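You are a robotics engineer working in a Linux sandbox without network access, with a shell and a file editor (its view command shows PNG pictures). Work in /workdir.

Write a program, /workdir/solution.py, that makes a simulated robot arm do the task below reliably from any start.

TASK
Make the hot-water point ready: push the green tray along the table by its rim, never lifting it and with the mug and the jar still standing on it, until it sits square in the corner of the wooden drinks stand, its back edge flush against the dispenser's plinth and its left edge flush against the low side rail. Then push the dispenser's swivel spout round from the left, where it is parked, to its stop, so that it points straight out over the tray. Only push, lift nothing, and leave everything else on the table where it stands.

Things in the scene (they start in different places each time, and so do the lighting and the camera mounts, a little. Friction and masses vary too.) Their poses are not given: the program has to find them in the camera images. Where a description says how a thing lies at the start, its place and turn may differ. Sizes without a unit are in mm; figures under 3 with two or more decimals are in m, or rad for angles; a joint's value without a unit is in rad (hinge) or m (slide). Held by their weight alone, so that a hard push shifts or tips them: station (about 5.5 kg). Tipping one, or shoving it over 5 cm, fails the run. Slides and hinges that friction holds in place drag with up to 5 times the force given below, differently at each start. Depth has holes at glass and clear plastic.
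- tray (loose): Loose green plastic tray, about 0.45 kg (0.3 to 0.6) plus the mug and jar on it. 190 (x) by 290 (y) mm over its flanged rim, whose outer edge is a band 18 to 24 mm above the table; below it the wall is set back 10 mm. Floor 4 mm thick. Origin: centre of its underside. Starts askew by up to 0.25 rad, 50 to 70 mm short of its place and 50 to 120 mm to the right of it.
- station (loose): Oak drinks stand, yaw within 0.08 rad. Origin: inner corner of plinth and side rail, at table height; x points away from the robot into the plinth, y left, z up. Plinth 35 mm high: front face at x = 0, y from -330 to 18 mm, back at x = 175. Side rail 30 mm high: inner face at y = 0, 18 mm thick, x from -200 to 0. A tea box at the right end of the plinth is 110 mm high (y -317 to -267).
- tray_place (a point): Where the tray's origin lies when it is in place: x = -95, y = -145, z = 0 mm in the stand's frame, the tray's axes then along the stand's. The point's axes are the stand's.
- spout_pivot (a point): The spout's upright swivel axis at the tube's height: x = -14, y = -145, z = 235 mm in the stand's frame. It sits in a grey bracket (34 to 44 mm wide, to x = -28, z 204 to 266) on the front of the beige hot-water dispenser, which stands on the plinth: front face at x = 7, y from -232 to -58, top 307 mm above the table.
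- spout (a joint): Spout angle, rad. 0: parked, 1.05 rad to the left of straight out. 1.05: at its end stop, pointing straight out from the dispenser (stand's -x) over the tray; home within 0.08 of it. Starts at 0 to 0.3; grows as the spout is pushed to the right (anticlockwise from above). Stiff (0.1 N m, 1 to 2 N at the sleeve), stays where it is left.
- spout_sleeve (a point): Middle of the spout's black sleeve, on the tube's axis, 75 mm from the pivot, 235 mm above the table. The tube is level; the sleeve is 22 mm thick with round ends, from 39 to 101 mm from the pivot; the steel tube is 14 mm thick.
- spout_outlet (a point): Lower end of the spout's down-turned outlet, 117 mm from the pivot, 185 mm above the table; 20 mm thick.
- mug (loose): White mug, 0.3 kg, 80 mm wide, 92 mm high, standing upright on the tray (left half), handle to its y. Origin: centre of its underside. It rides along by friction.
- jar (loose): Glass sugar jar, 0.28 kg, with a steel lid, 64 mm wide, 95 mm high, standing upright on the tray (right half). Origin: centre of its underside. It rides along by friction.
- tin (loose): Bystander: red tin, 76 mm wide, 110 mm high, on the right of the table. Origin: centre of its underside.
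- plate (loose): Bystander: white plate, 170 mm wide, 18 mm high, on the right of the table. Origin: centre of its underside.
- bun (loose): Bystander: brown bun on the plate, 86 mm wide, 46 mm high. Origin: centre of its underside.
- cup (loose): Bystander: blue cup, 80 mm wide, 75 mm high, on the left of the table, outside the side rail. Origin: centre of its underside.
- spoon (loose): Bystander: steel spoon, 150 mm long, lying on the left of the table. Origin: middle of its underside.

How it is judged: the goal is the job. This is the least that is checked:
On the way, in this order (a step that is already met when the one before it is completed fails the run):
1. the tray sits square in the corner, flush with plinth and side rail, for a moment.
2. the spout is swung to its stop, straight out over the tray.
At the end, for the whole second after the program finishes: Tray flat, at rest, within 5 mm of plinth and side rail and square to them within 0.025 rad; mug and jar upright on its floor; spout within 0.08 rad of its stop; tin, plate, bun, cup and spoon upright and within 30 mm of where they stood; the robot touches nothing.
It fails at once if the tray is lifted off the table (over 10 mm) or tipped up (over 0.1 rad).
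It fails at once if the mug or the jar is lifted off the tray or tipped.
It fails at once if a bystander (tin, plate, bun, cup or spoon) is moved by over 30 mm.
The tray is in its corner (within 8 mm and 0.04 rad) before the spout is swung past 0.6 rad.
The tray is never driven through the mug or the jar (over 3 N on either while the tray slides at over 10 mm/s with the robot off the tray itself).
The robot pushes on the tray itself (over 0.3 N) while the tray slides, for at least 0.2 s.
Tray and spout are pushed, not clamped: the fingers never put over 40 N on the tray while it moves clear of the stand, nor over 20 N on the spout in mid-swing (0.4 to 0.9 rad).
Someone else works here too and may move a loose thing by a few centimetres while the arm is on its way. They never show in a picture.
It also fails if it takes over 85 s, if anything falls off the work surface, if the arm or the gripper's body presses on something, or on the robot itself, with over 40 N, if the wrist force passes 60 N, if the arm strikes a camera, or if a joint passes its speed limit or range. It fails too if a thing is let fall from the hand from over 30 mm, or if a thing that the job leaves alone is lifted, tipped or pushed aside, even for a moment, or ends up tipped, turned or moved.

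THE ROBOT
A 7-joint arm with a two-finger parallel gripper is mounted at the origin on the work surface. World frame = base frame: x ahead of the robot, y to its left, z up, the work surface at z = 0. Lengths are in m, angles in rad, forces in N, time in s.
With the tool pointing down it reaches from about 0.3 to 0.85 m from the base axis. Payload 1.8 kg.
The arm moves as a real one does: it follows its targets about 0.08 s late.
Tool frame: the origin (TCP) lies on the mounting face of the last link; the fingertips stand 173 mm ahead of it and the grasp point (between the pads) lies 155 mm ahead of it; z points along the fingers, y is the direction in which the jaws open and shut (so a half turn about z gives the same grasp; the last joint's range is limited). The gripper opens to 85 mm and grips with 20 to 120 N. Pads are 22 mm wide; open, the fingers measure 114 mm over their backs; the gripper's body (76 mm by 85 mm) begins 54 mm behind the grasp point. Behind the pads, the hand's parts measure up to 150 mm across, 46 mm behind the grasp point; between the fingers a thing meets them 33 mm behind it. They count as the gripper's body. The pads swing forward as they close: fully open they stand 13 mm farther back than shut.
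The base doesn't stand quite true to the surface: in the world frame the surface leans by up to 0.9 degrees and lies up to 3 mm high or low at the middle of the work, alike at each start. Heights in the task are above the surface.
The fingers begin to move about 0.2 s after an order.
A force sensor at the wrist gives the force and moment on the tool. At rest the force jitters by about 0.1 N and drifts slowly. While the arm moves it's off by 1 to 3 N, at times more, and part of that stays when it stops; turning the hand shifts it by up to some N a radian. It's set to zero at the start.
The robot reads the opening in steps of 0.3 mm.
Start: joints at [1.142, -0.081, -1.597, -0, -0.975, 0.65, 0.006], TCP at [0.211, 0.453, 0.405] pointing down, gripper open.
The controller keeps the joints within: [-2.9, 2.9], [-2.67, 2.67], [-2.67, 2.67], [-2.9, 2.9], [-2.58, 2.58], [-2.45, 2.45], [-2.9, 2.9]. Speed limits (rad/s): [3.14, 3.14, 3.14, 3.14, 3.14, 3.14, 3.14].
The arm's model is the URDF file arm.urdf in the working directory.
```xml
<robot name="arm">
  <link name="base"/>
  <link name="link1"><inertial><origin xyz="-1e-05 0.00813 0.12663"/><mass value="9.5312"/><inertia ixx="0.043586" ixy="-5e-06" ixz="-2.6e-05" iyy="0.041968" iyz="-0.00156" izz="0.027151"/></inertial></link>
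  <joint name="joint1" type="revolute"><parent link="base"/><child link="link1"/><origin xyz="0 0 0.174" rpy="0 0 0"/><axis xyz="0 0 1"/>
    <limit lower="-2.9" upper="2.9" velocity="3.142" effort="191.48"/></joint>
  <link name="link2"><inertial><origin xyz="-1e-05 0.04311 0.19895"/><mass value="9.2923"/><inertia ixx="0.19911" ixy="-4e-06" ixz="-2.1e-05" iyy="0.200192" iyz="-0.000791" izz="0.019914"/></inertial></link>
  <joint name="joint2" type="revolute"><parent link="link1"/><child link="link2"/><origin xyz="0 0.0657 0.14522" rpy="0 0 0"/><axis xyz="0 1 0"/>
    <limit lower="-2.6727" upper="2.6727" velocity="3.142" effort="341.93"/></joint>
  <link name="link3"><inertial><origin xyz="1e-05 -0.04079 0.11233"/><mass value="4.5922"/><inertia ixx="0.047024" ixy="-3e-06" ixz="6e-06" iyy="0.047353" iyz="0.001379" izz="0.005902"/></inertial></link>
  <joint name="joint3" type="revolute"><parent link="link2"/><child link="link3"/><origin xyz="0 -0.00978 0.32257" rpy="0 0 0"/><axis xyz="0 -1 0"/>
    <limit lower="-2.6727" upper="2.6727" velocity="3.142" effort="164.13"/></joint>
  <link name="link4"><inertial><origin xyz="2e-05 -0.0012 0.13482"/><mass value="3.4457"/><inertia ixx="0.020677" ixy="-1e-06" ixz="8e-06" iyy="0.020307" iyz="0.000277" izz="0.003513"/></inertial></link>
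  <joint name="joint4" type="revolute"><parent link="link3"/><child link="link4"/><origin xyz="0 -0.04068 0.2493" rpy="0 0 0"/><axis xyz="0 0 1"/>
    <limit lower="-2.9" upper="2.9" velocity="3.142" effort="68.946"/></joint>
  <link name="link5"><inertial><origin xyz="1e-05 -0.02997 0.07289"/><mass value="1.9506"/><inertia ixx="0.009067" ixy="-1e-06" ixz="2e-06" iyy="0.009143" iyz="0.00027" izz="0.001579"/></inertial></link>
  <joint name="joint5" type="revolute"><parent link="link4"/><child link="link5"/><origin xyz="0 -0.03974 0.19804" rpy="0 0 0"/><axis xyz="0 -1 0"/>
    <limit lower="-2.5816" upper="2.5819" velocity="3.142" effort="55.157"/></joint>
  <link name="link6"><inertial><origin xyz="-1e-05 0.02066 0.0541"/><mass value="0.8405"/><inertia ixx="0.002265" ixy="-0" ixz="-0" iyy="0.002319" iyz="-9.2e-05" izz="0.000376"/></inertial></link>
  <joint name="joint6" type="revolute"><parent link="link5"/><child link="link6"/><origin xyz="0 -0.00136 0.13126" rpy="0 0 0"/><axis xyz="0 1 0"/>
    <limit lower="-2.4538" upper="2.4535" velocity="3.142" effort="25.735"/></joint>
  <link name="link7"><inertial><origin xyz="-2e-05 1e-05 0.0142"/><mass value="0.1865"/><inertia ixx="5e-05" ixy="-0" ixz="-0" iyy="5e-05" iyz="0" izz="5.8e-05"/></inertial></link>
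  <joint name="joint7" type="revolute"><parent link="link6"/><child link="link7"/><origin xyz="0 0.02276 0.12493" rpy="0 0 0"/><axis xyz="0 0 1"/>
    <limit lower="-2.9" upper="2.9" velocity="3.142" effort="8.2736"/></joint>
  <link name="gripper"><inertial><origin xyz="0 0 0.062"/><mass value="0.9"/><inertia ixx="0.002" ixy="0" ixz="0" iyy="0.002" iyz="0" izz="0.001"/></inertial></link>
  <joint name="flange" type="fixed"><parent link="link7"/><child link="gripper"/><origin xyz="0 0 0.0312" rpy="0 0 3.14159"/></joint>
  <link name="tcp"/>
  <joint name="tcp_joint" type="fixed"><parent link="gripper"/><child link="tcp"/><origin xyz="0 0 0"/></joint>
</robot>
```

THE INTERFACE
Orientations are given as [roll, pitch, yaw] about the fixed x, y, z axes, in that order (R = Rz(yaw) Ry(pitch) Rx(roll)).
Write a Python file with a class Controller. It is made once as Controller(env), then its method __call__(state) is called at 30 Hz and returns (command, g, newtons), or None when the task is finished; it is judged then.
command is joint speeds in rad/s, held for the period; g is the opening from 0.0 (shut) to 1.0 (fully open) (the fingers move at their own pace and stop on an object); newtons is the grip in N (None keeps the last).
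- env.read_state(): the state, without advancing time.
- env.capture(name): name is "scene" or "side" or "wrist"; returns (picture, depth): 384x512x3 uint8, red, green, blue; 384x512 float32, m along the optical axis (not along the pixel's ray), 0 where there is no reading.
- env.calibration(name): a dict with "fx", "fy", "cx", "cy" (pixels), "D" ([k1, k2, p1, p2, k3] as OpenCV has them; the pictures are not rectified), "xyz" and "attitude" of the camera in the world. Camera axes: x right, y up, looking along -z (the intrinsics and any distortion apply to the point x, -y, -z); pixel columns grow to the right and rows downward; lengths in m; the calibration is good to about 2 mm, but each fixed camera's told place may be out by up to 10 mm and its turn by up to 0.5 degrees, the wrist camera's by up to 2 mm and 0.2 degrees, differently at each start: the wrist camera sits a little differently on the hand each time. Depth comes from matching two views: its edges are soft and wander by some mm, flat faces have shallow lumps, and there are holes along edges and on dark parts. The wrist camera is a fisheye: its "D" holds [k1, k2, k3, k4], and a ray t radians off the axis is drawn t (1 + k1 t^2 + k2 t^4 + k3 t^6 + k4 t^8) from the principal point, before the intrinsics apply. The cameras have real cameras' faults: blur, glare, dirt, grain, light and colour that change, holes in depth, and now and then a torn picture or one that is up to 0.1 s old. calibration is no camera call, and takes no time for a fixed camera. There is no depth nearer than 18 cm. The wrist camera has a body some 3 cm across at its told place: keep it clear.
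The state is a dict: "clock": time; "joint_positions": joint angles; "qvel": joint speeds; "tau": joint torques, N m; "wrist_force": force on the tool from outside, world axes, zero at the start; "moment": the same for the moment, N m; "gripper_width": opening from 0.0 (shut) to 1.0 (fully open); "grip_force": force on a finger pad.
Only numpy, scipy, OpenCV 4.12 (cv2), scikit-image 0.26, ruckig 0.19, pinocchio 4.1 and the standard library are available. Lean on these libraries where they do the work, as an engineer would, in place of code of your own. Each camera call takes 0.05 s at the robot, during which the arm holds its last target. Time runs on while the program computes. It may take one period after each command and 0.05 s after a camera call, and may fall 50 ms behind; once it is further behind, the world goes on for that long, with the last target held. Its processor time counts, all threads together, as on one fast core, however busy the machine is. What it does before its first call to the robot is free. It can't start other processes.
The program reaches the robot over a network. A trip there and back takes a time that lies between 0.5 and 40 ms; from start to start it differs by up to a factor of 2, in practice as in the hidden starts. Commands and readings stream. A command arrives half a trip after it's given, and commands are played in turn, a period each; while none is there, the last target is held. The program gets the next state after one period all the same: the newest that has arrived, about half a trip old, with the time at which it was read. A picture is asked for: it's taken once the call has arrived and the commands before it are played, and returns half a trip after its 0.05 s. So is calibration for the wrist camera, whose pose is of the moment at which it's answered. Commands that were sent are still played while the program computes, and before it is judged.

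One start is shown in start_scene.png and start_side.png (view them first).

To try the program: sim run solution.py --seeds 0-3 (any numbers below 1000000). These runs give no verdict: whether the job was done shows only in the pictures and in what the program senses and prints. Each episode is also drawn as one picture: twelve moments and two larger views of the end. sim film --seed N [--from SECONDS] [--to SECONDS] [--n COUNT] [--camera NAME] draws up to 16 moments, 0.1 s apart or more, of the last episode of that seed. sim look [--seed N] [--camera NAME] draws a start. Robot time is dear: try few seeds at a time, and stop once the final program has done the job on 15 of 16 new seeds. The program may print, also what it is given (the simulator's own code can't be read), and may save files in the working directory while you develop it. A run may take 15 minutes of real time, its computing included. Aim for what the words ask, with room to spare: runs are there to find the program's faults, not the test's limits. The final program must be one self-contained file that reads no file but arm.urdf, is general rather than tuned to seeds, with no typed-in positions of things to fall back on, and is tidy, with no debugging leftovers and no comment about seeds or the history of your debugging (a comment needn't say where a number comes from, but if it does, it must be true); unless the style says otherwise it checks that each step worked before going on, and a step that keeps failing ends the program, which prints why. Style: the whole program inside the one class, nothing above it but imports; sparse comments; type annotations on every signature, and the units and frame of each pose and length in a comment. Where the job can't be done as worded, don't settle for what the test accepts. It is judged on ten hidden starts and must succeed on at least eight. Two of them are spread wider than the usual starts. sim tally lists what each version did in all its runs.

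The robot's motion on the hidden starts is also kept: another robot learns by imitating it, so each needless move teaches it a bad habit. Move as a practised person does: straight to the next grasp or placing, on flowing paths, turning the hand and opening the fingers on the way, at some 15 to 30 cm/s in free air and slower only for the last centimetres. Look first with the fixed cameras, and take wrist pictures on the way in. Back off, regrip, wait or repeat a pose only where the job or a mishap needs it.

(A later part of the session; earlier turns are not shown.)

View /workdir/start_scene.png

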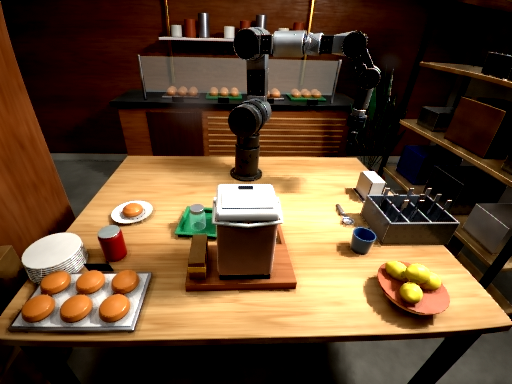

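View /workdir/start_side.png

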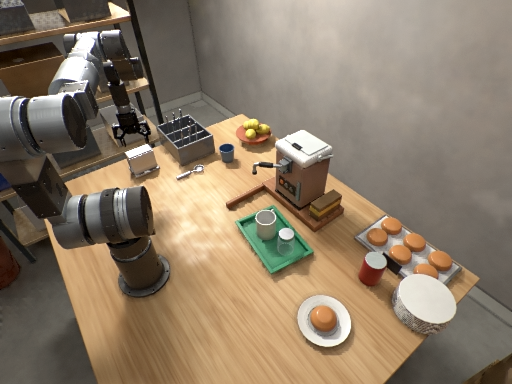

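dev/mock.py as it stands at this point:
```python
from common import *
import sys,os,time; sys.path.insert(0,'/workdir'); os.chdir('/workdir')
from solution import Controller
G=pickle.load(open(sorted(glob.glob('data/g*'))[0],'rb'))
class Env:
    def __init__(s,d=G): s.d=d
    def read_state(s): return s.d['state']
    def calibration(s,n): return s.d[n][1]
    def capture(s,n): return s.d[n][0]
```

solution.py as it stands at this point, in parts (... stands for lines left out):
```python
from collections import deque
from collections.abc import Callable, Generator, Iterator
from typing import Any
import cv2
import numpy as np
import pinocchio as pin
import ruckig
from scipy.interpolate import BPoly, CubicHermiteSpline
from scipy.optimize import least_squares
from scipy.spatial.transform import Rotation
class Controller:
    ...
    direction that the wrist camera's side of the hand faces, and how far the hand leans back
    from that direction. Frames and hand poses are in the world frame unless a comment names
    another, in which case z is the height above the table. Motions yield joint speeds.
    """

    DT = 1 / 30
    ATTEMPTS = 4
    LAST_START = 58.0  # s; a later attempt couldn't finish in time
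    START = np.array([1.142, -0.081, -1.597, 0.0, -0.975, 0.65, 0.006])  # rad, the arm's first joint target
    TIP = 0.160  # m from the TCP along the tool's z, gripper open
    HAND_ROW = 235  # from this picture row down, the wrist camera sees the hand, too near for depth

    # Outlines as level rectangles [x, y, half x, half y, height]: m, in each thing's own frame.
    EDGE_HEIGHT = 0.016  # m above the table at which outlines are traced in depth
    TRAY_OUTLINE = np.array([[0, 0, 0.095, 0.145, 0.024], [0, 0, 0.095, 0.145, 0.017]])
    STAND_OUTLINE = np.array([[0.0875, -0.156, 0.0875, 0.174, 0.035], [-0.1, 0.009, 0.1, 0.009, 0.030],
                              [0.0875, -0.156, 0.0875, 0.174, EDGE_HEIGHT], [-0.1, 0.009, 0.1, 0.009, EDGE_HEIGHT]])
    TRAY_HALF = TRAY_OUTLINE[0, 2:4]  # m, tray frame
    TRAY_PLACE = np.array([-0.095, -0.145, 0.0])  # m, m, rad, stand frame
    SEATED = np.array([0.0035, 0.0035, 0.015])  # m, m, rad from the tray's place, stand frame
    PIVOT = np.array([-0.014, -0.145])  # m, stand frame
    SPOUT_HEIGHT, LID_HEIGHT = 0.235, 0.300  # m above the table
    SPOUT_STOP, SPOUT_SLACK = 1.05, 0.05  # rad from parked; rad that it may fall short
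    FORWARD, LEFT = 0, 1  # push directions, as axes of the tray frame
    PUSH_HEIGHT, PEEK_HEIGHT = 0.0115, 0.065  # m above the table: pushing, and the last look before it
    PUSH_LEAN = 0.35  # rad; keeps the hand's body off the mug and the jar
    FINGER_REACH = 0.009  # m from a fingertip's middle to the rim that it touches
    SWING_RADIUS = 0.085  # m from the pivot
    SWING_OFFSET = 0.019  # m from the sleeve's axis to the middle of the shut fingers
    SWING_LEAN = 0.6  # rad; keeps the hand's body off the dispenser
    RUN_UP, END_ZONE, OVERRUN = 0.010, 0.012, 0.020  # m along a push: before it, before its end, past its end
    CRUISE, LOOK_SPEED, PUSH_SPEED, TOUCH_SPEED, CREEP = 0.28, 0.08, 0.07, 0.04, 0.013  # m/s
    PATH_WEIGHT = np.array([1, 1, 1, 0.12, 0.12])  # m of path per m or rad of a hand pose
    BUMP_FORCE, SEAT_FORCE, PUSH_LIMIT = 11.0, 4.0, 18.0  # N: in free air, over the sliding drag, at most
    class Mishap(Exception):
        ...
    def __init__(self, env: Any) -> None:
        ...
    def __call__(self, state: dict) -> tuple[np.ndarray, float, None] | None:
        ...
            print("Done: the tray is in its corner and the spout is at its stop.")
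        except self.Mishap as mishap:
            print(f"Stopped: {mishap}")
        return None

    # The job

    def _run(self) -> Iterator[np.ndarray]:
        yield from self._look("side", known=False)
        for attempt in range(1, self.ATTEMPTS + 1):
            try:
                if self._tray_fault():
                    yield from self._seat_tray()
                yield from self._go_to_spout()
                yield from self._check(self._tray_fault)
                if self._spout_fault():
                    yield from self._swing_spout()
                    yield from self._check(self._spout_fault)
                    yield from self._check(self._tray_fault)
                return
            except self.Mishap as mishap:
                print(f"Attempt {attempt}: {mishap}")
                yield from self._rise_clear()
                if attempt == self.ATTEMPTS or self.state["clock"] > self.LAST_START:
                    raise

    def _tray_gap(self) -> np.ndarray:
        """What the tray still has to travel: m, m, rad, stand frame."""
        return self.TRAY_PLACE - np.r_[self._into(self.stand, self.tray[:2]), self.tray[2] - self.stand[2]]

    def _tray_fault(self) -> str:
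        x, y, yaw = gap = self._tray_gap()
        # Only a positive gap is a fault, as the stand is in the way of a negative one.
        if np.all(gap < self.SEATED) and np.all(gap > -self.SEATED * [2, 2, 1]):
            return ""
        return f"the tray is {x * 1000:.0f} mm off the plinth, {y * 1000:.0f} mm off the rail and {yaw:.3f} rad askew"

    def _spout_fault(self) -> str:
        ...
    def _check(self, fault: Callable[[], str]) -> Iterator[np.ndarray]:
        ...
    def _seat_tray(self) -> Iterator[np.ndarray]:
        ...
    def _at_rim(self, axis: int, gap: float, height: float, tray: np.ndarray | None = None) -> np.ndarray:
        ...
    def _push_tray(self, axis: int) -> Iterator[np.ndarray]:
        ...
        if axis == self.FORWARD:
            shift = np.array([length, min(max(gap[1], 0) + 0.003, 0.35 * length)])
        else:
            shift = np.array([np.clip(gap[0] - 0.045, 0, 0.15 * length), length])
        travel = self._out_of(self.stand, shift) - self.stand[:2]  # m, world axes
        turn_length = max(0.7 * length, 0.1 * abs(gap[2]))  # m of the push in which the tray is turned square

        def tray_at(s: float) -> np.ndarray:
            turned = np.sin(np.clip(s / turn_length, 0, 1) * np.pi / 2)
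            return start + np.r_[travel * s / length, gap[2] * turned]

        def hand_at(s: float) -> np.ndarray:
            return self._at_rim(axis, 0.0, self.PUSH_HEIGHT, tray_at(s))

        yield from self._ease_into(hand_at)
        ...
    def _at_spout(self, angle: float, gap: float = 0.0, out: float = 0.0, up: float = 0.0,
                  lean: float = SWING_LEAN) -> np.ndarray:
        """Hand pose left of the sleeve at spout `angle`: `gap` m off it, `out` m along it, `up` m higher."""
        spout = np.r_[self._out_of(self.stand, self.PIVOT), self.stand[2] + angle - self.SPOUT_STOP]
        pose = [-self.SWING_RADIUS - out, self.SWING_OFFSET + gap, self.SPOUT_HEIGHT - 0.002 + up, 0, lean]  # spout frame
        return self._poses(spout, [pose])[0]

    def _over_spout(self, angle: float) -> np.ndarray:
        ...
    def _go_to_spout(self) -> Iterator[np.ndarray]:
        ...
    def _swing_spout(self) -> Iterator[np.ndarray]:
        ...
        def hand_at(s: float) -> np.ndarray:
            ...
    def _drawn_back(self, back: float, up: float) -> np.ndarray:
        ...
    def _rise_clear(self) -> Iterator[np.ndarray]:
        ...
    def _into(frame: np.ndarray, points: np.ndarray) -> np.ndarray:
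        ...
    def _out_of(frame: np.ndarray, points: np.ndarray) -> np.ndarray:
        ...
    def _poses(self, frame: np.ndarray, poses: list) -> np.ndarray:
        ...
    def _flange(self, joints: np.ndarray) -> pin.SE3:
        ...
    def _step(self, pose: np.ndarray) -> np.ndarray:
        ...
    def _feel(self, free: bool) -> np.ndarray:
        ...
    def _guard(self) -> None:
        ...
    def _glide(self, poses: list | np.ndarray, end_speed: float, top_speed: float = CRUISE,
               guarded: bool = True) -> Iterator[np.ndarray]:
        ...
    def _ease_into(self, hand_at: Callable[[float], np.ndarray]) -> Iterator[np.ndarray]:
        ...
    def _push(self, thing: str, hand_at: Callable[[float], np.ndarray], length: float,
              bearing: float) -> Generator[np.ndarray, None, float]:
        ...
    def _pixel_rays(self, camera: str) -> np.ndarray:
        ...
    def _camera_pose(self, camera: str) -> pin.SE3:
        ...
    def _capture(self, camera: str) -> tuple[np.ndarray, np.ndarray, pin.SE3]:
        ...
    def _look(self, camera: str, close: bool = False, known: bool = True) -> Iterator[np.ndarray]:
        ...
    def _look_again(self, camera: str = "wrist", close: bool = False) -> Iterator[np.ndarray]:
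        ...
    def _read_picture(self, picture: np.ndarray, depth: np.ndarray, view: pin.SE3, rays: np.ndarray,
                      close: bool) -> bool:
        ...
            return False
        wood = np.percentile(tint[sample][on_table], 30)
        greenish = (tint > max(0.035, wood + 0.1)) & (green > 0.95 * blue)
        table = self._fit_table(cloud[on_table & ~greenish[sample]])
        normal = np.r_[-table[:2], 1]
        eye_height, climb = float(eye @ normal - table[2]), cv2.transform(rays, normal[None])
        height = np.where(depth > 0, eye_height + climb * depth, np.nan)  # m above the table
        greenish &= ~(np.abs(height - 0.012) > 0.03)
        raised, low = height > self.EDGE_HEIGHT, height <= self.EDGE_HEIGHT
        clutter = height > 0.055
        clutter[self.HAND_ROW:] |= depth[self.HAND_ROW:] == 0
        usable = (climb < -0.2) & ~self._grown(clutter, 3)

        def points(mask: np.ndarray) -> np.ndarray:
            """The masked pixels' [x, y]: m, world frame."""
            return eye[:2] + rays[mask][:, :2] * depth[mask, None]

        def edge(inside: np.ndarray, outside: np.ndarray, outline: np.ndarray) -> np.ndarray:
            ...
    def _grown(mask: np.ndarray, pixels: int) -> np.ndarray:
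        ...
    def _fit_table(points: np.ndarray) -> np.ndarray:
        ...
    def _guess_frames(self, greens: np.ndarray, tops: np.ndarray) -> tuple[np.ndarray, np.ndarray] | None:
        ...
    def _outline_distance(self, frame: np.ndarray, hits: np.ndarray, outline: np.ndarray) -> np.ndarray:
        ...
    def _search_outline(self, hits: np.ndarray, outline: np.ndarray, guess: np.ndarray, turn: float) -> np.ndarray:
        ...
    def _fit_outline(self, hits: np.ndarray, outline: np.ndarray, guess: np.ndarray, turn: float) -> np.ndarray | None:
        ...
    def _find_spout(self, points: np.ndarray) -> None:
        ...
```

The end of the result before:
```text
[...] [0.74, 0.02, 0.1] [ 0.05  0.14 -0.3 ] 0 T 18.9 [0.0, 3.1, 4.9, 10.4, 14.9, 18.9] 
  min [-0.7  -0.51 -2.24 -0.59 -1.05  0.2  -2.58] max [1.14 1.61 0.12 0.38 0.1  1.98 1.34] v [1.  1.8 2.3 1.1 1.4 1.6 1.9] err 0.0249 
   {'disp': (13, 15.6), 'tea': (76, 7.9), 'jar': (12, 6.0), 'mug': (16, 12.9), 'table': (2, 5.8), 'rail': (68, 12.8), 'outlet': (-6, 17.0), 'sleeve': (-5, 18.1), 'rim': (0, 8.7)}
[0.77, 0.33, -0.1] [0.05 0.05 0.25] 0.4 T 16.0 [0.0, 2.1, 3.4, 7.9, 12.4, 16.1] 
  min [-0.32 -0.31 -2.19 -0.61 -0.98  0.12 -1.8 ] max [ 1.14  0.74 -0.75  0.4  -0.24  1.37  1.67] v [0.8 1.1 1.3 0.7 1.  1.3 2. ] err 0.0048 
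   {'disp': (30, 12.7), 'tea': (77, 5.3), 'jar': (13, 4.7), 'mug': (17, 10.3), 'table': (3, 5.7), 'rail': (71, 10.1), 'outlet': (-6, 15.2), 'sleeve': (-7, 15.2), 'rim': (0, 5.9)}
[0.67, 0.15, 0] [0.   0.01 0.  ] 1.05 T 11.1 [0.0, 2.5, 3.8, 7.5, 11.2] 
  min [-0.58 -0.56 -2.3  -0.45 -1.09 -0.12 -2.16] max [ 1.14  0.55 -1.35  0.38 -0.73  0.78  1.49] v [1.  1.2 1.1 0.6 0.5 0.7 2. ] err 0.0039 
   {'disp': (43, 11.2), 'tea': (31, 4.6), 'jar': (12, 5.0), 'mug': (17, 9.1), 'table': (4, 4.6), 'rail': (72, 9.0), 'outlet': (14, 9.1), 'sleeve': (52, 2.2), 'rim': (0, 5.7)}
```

```bash
cd /workdir; cat > dev/inj1.py <<'E'

_L=Controller
class Controller(_L):
    n=0;m=0
    def _look(s,*a,**k):
        yield from super()._look(*a,**k); s.n+=1
        if s.n==1: s.tray=s.tray+[-.03,.03,.1]; s.stand=s.stand+[.025,-.025,0]
        if s.n==2: s.tray=s.tray+[.015,.04,-.1]
    def _push(s,thing,hand_at,length,b):
        s.m+=1
        if s.m==2:
            for x in np.arange(-.01,length-.01,.04/30): yield s._step(hand_at(x))
            s.velocity=np.zeros(5); return length
        return (yield from super()._push(thing,hand_at,length,b))
E
cat > dev/inj2.py <<'E'

_L=Controller
class Controller(_L):
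    n=0;cut=True
    def _look(s,*a,**k):
        yield from super()._look(*a,**k); s.n+=1
        if s.n==3: s.tray=s.tray+[0,.035,0]
    def _push(s,thing,hand_at,length,b):
        if thing=='spout' and s.cut:
            s.cut=False
            for x in np.arange(-.01,length-.03,.05/30): yield s._step(hand_at(x))
            s.velocity=np.zeros(5); return length-.03
        return (yield from super()._push(thing,hand_at,length,b))
E
for i in 1 2; do cat solution.py dev/tail.py dev/inj$i.py > dev/inj_run$i.py; timeout 900 sim run dev/inj_run$i.py --seeds 1$((i+2)); done
```

```text
seed 13: ran (27.47 s, 0.05 s of it while the program computed)
  peaks (forces smoothed over 0.04 s; joint_speed as a share of its limit): {'wrist_N': 11.17, 'joint_speed': 0.64}
  printed:
    0.0 side True gap[51.6 76.4 -195.2] stand[633.7 227.2 -34.3] z3.0 spout 0.000 cpu 0.10
    2.3 wrist True gap[51.7 77.5 -205.7] stand[642.7 228.2 -41.2] z5.7 spout 0.000 cpu 0.06
    3.6 wrist True gap[50.9 77.6 -200.3] stand[642.7 228.2 -41.2] z6.3 spout 0.000 cpu 0.05
       push tray len 77.6 over 0.8 drag 1.1 F [-3.1 -6.6  4. ]
    8.6 wrist True gap[48.3 -0.3 -0.3] stand[642.7 228.2 -41.2] z5.1 spout 0.000 cpu 0.04
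    12.9 wrist True gap[6.6 -0.6 0.3] stand[639.1 228.0 -41.3] z4.3 spout 0.008 cpu 0.07
    13.1 wrist True gap[6.5 -1.4 3.3] stand[639.1 227.5 -39.1] z4.5 spout 0.001 cpu 0.06
    Attempt 1: the tray is 7 mm off the plinth, -1 mm off the rail and 0.003 rad askew
    16.4 wrist True gap[6.8 -1.2 0.1] stand[642.8 228.2 -43.7] z6.8 spout 0.001 cpu 0.08
    17.9 wrist True gap[8.6 0.0 4.6] stand[642.8 228.2 -43.7] z4.2 spout 0.001 cpu 0.03
       push tray len 8.6 over 1.2 drag 1.1 F [-7.3 -2.7  5. ]
    21.9 wrist True gap[-1.4 -0.3 -5.8] stand[639.4 227.8 -47.6] z4.1 spout 0.003 cpu 0.04
       push spout len 89.0 over 1.3 drag 2.3 F [-1.7  7.2  1.2]
    26.1 wrist True gap[-0.4 -1.0 1.7] stand[639.5 227.7 -37.2] z4.8 spout 1.044 cpu 0.07
    Done: the tray is in its corner and the spout is at its stop.
    key 38888 t 26.1
seed 13 drawn, picture: /workdir/pics/film_34_13.png
1 run
seed 14: ran (31.82 s, 0.05 s of it while the program computed)
  peaks (forces smoothed over 0.04 s; joint_speed as a share of its limit): {'wrist_N': 16.58, 'joint_speed': 0.63}
  printed:
    0.0 side True gap[60.4 65.8 13.3] stand[652.6 64.4 61.4] z-2.6 spout 0.000 cpu 0.09
    2.9 wrist True gap[59.5 66.4 15.2] stand[654.2 62.5 57.7] z4.5 spout 0.000 cpu 0.05
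    4.3 wrist True gap[59.6 65.8 19.4] stand[654.2 62.5 57.7] z4.8 spout 0.000 cpu 0.04
    Attempt 1: the hand bumped into something
    8.9 wrist True gap[58.5 57.4 12.9] stand[654.2 62.6 57.9] z4.7 spout 0.000 cpu 0.06
    10.3 wrist True gap[57.7 57.1 11.8] stand[654.2 62.6 57.9] z4.5 spout 0.000 cpu 0.04
       push tray len 57.1 over 3.3 drag 2.5 F [-3.  -7.6  2.7]
    15.0 wrist True gap[50.4 -3.4 3.3] stand[654.2 62.6 57.9] z4.6 spout 0.000 cpu 0.04
       push tray len 50.4 over 2.4 drag 2.9 F [-9.5 -5.2  7.7]
    19.8 wrist True gap[-1.2 -1.4 1.7] stand[652.1 65.1 55.9] z2.6 spout 0.168 cpu 0.07
    22.8 wrist True gap[0.2 -1.5 7.3] stand[652.2 65.3 60.3] z3.4 spout 0.723 cpu 0.08
    23.1 wrist True gap[-0.6 -1.6 5.1] stand[651.9 65.3 58.6] z3.5 spout 0.722 cpu 0.08
    Attempt 2: the spout is 0.33 rad short of its stop
    26.4 wrist True gap[-1.3 -1.2 3.2] stand[652.0 65.1 55.9] z2.6 spout 0.695 cpu 0.07
       push spout len 30.2 over 1.9 drag 4.6 F [ 3.1 10.3  1.8]
    30.4 wrist True gap[0.2 -1.4 1.7] stand[652.0 64.4 62.5] z4.1 spout 1.047 cpu 0.08
    Done: the tray is in its corner and the spout is at its stop.
    key 34706 t 30.4
seed 14 drawn, picture: /workdir/pics/film_35_14.png
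1 run
```

```bash
cd /workdir; python - <<'E'
s=open('solution.py').read()
def rep(a,b,n=1):
    global s
    assert s.count(a)==n,a
    s=s.replace(a,b)
rep("        # Only a positive gap is a fault, as the stand is in the way of a negative one.\n","        # The tray can't lie inside the stand, so a small negative gap is only measuring error.\n")
rep('''        pose = [-self.SWING_RADIUS - out, self.SWING_OFFSET + gap, self.SPOUT_HEIGHT - 0.002 + up, 0, lean]  # spout frame
''','''        # Spout frame: origin at the pivot, the spout along -x.
        pose = [-self.SWING_RADIUS - out, self.SWING_OFFSET + gap, self.SPOUT_HEIGHT - 0.002 + up, 0, lean]
''')
rep('''        x, y, yaw = gap = self._tray_gap()
''','''        gap = self._tray_gap()
''')
rep('''        return f"the tray is {x * 1000:.0f} mm off the plinth, {y * 1000:.0f} mm off the rail and {yaw:.3f} rad askew"
''','''        return (f"the tray is {gap[0] * 1000:.0f} mm off the plinth, {gap[1] * 1000:.0f} mm off the rail "
                f"and {gap[2]:.3f} rad askew")
''')
rep('''    def _tray_fault(self) -> str:
''','''    def _tray_fault(self) -> str:
        """What is wrong with the tray, or "" if it is seated."""
''')
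rep('''        def tray_at(s: float) -> np.ndarray:
''','''        def tray_at(s: float) -> np.ndarray:
            """The tray's frame `s` m into the push."""
''')
rep("        clutter = height > 0.055\n","        clutter = height > 0.055  # m: taller than the plinth, the rail and the tray\n")
rep("        greenish &= ~(np.abs(height - 0.012) > 0.03)\n","        greenish &= ~(np.abs(height - 0.012) > 0.03)  # m: at the tray's height, or without depth\n")
rep("LAST_START = 58.0  # s; a later attempt couldn't finish in time","LAST_START = 58.0  # s; a later attempt might not finish in time")
rep("    def _run(self) -> Iterator[np.ndarray]:\n        yield from self._look(\"side\", known=False)","    def _run(self) -> Iterator[np.ndarray]:\n        yield from self._look(\"side\", known=False)")
open('solution.py','w').write(s)
print([i+1 for i,l in enumerate(s.split('\n')) if len(l)>120], s.count('\n'))
E
cat > dev/t7.py <<'E'
from mock import *
import copy
for mode in('black','nodepth','grey'):
    d=copy.deepcopy(G);(rgb,dep),cal=d['side']
    if mode=='black':rgb[:]=0
    if mode=='nodepth':dep[:]=0
    if mode=='grey':rgb[:]=128
    c=Controller(Env(d));n=0
    while c(d['state']) is not None:n+=1
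    print(mode,n)
c=Controller(Env());c._read_picture(*c._capture('side'),c.rays['side'],False)
print(c._fit_outline(np.zeros((2,0,2)),c.TRAY_OUTLINE,c.tray,.36))
E
cd dev; timeout 100 python t7.py; cd ..; timeout 3400 sim run solution.py --seeds 100-115 | tee dev/final.txt
```

```text
[] 553
Stopped: the side camera doesn't show the tray and the stand
black 24
Stopped: the side camera doesn't show the tray and the stand
nodepth 24
Stopped: the side camera doesn't show the tray and the stand
grey 24
None
seed 100: ran (19.16 s)
  peaks (forces smoothed over 0.04 s; joint_speed as a share of its limit): {'wrist_N': 16.03, 'joint_speed': 0.63}
  printed:
    Done: the tray is in its corner and the spout is at its stop.
seed 101: ran (18.83 s)
  peaks (forces smoothed over 0.04 s; joint_speed as a share of its limit): {'wrist_N': 11.88, 'joint_speed': 0.63}
  printed:
    Done: the tray is in its corner and the spout is at its stop.
seed 102: ran (18.4 s)
  peaks (forces smoothed over 0.04 s; joint_speed as a share of its limit): {'wrist_N': 10.85, 'joint_speed': 0.63}
  printed:
    Done: the tray is in its corner and the spout is at its stop.
seed 103: ran (16.79 s)
  peaks (forces smoothed over 0.04 s; joint_speed as a share of its limit): {'wrist_N': 29.01, 'joint_speed': 0.61}
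  printed:
    Attempt 1: the hand bumped into something
    Attempt 2: the hand bumped into something
    Attempt 3: the hand bumped into something
    Attempt 4: the hand bumped into something
    Stopped: the hand bumped into something
seed 104: ran (19.16 s)
  peaks (forces smoothed over 0.04 s; joint_speed as a share of its limit): {'wrist_N': 14.1, 'joint_speed': 0.63}
  printed:
    Done: the tray is in its corner and the spout is at its stop.
seed 105: ran (18.69 s)
  peaks (forces smoothed over 0.04 s; joint_speed as a share of its limit): {'wrist_N': 14.65, 'joint_speed': 0.63}
  printed:
    Done: the tray is in its corner and the spout is at its stop.
seed 106: ran (20.03 s)
  peaks (forces smoothed over 0.04 s; joint_speed as a share of its limit): {'wrist_N': 15.13, 'joint_speed': 0.62}
  printed:
    Done: the tray is in its corner and the spout is at its stop.
seed 107: ran (19.58 s)
  peaks (forces smoothed over 0.04 s; joint_speed as a share of its limit): {'wrist_N': 13.81, 'joint_speed': 0.63}
  printed:
    Done: the tray is in its corner and the spout is at its stop.
seed 108: ran (19.83 s)
  peaks (forces smoothed over 0.04 s; joint_speed as a share of its limit): {'wrist_N': 10.39, 'joint_speed': 0.63}
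  printed:
    Done: the tray is in its corner and the spout is at its stop.
seed 109: ran (19.38 s)
  peaks (forces smoothed over 0.04 s; joint_speed as a share of its limit): {'wrist_N': 15.8, 'joint_speed': 0.63}
  printed:
    Done: the tray is in its corner and the spout is at its stop.
seed 110: stopped at 12.77 s: the force at the wrist passed 60 N (12.77 s)
  peaks (forces smoothed over 0.04 s; joint_speed as a share of its limit): {'wrist_N': 80.73, 'joint_speed': 0.63}
  printed:
    Attempt 1: the hand bumped into something
seed 111: ran (18.97 s)
  peaks (forces smoothed over 0.04 s; joint_speed as a share of its limit): {'wrist_N': 14.14, 'joint_speed': 0.63}
  printed:
    Done: the tray is in its corner and the spout is at its stop.
seed 112: ran (18.67 s)
  peaks (forces smoothed over 0.04 s; joint_speed as a share of its limit): {'wrist_N': 14.46, 'joint_speed': 0.63}
  printed:
    Done: the tray is in its corner and the spout is at its stop.
seed 113: stopped at 12.22 s: the force at the wrist passed 60 N (12.22 s)
  peaks (forces smoothed over 0.04 s; joint_speed as a share of its limit): {'wrist_N': 71.09, 'joint_speed': 0.63}
  printed:
    Attempt 1: the hand bumped into something
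seed 114: ran (19.21 s)
  peaks (forces smoothed over 0.04 s; joint_speed as a share of its limit): {'wrist_N': 11.53, 'joint_speed': 0.63}
  printed:
    Done: the tray is in its corner and the spout is at its stop.
seed 115: ran (19.5 s)
  peaks (forces smoothed over 0.04 s; joint_speed as a share of its limit): {'wrist_N': 12.54, 'joint_speed': 0.63}
  printed:
    Done: the tray is in its corner and the spout is at its stop.
seed 100 drawn, picture: /workdir/pics/film_51_100.png
seed 101 drawn, picture: /workdir/pics/film_51_101.png
seed 102 drawn, picture: /workdir/pics/film_51_102.png
seed 103 drawn, picture: /workdir/pics/film_51_103.png
seed 104 drawn, picture: /workdir/pics/film_51_104.png
seed 105 drawn, picture: /workdir/pics/film_51_105.png
seed 106 drawn, picture: /workdir/pics/film_51_106.png
seed 107 drawn, picture: /workdir/pics/film_51_107.png
seed 108 drawn, picture: /workdir/pics/film_51_108.png
seed 109 drawn, picture: /workdir/pics/film_51_109.png
seed 110 drawn, picture: /workdir/pics/film_51_110.png
seed 111 drawn, picture: /workdir/pics/film_51_111.png
seed 112 drawn, picture: /workdir/pics/film_51_112.png
seed 113 drawn, picture: /workdir/pics/film_51_113.png
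seed 114 drawn, picture: /workdir/pics/film_51_114.png
seed 115 drawn, picture: /workdir/pics/film_51_115.png
16 run
```

```bash
cd /workdir; sim film --seed 110 --from 11.2 --to 12.8 --n 16 --camera wrist; sim film --seed 113 --from 10.7 --to 12.3 --n 16 --camera side; sim tally | tail -4
```

View /workdir/pics/film_51_110.png

View /workdir/pics/film_51_103.png

View /workdir/pics/film_51_113.png

```text
picture: /workdir/pics/part_0_110.png
picture: /workdir/pics/part_1_113.png
version 7, dev/logged.py: 8 runs, on seeds 5-12; peak wrist force 16 N, highest fall 1 mm, largest shift of a thing to be left alone 0 mm
version 8, dev/inj_run1.py: 1 runs, on seeds 13; peak wrist force 11 N, highest fall 0 mm, largest shift of a thing to be left alone 0 mm
version 9, dev/inj_run2.py: 1 runs, on seeds 14; peak wrist force 17 N, highest fall 0 mm, largest shift of a thing to be left alone 0 mm
version 10, solution.py as it stands: 16 runs, on seeds 100-115; peak wrist force 81 N, highest fall 0 mm, largest shift of a thing to be left alone 21 mm
```

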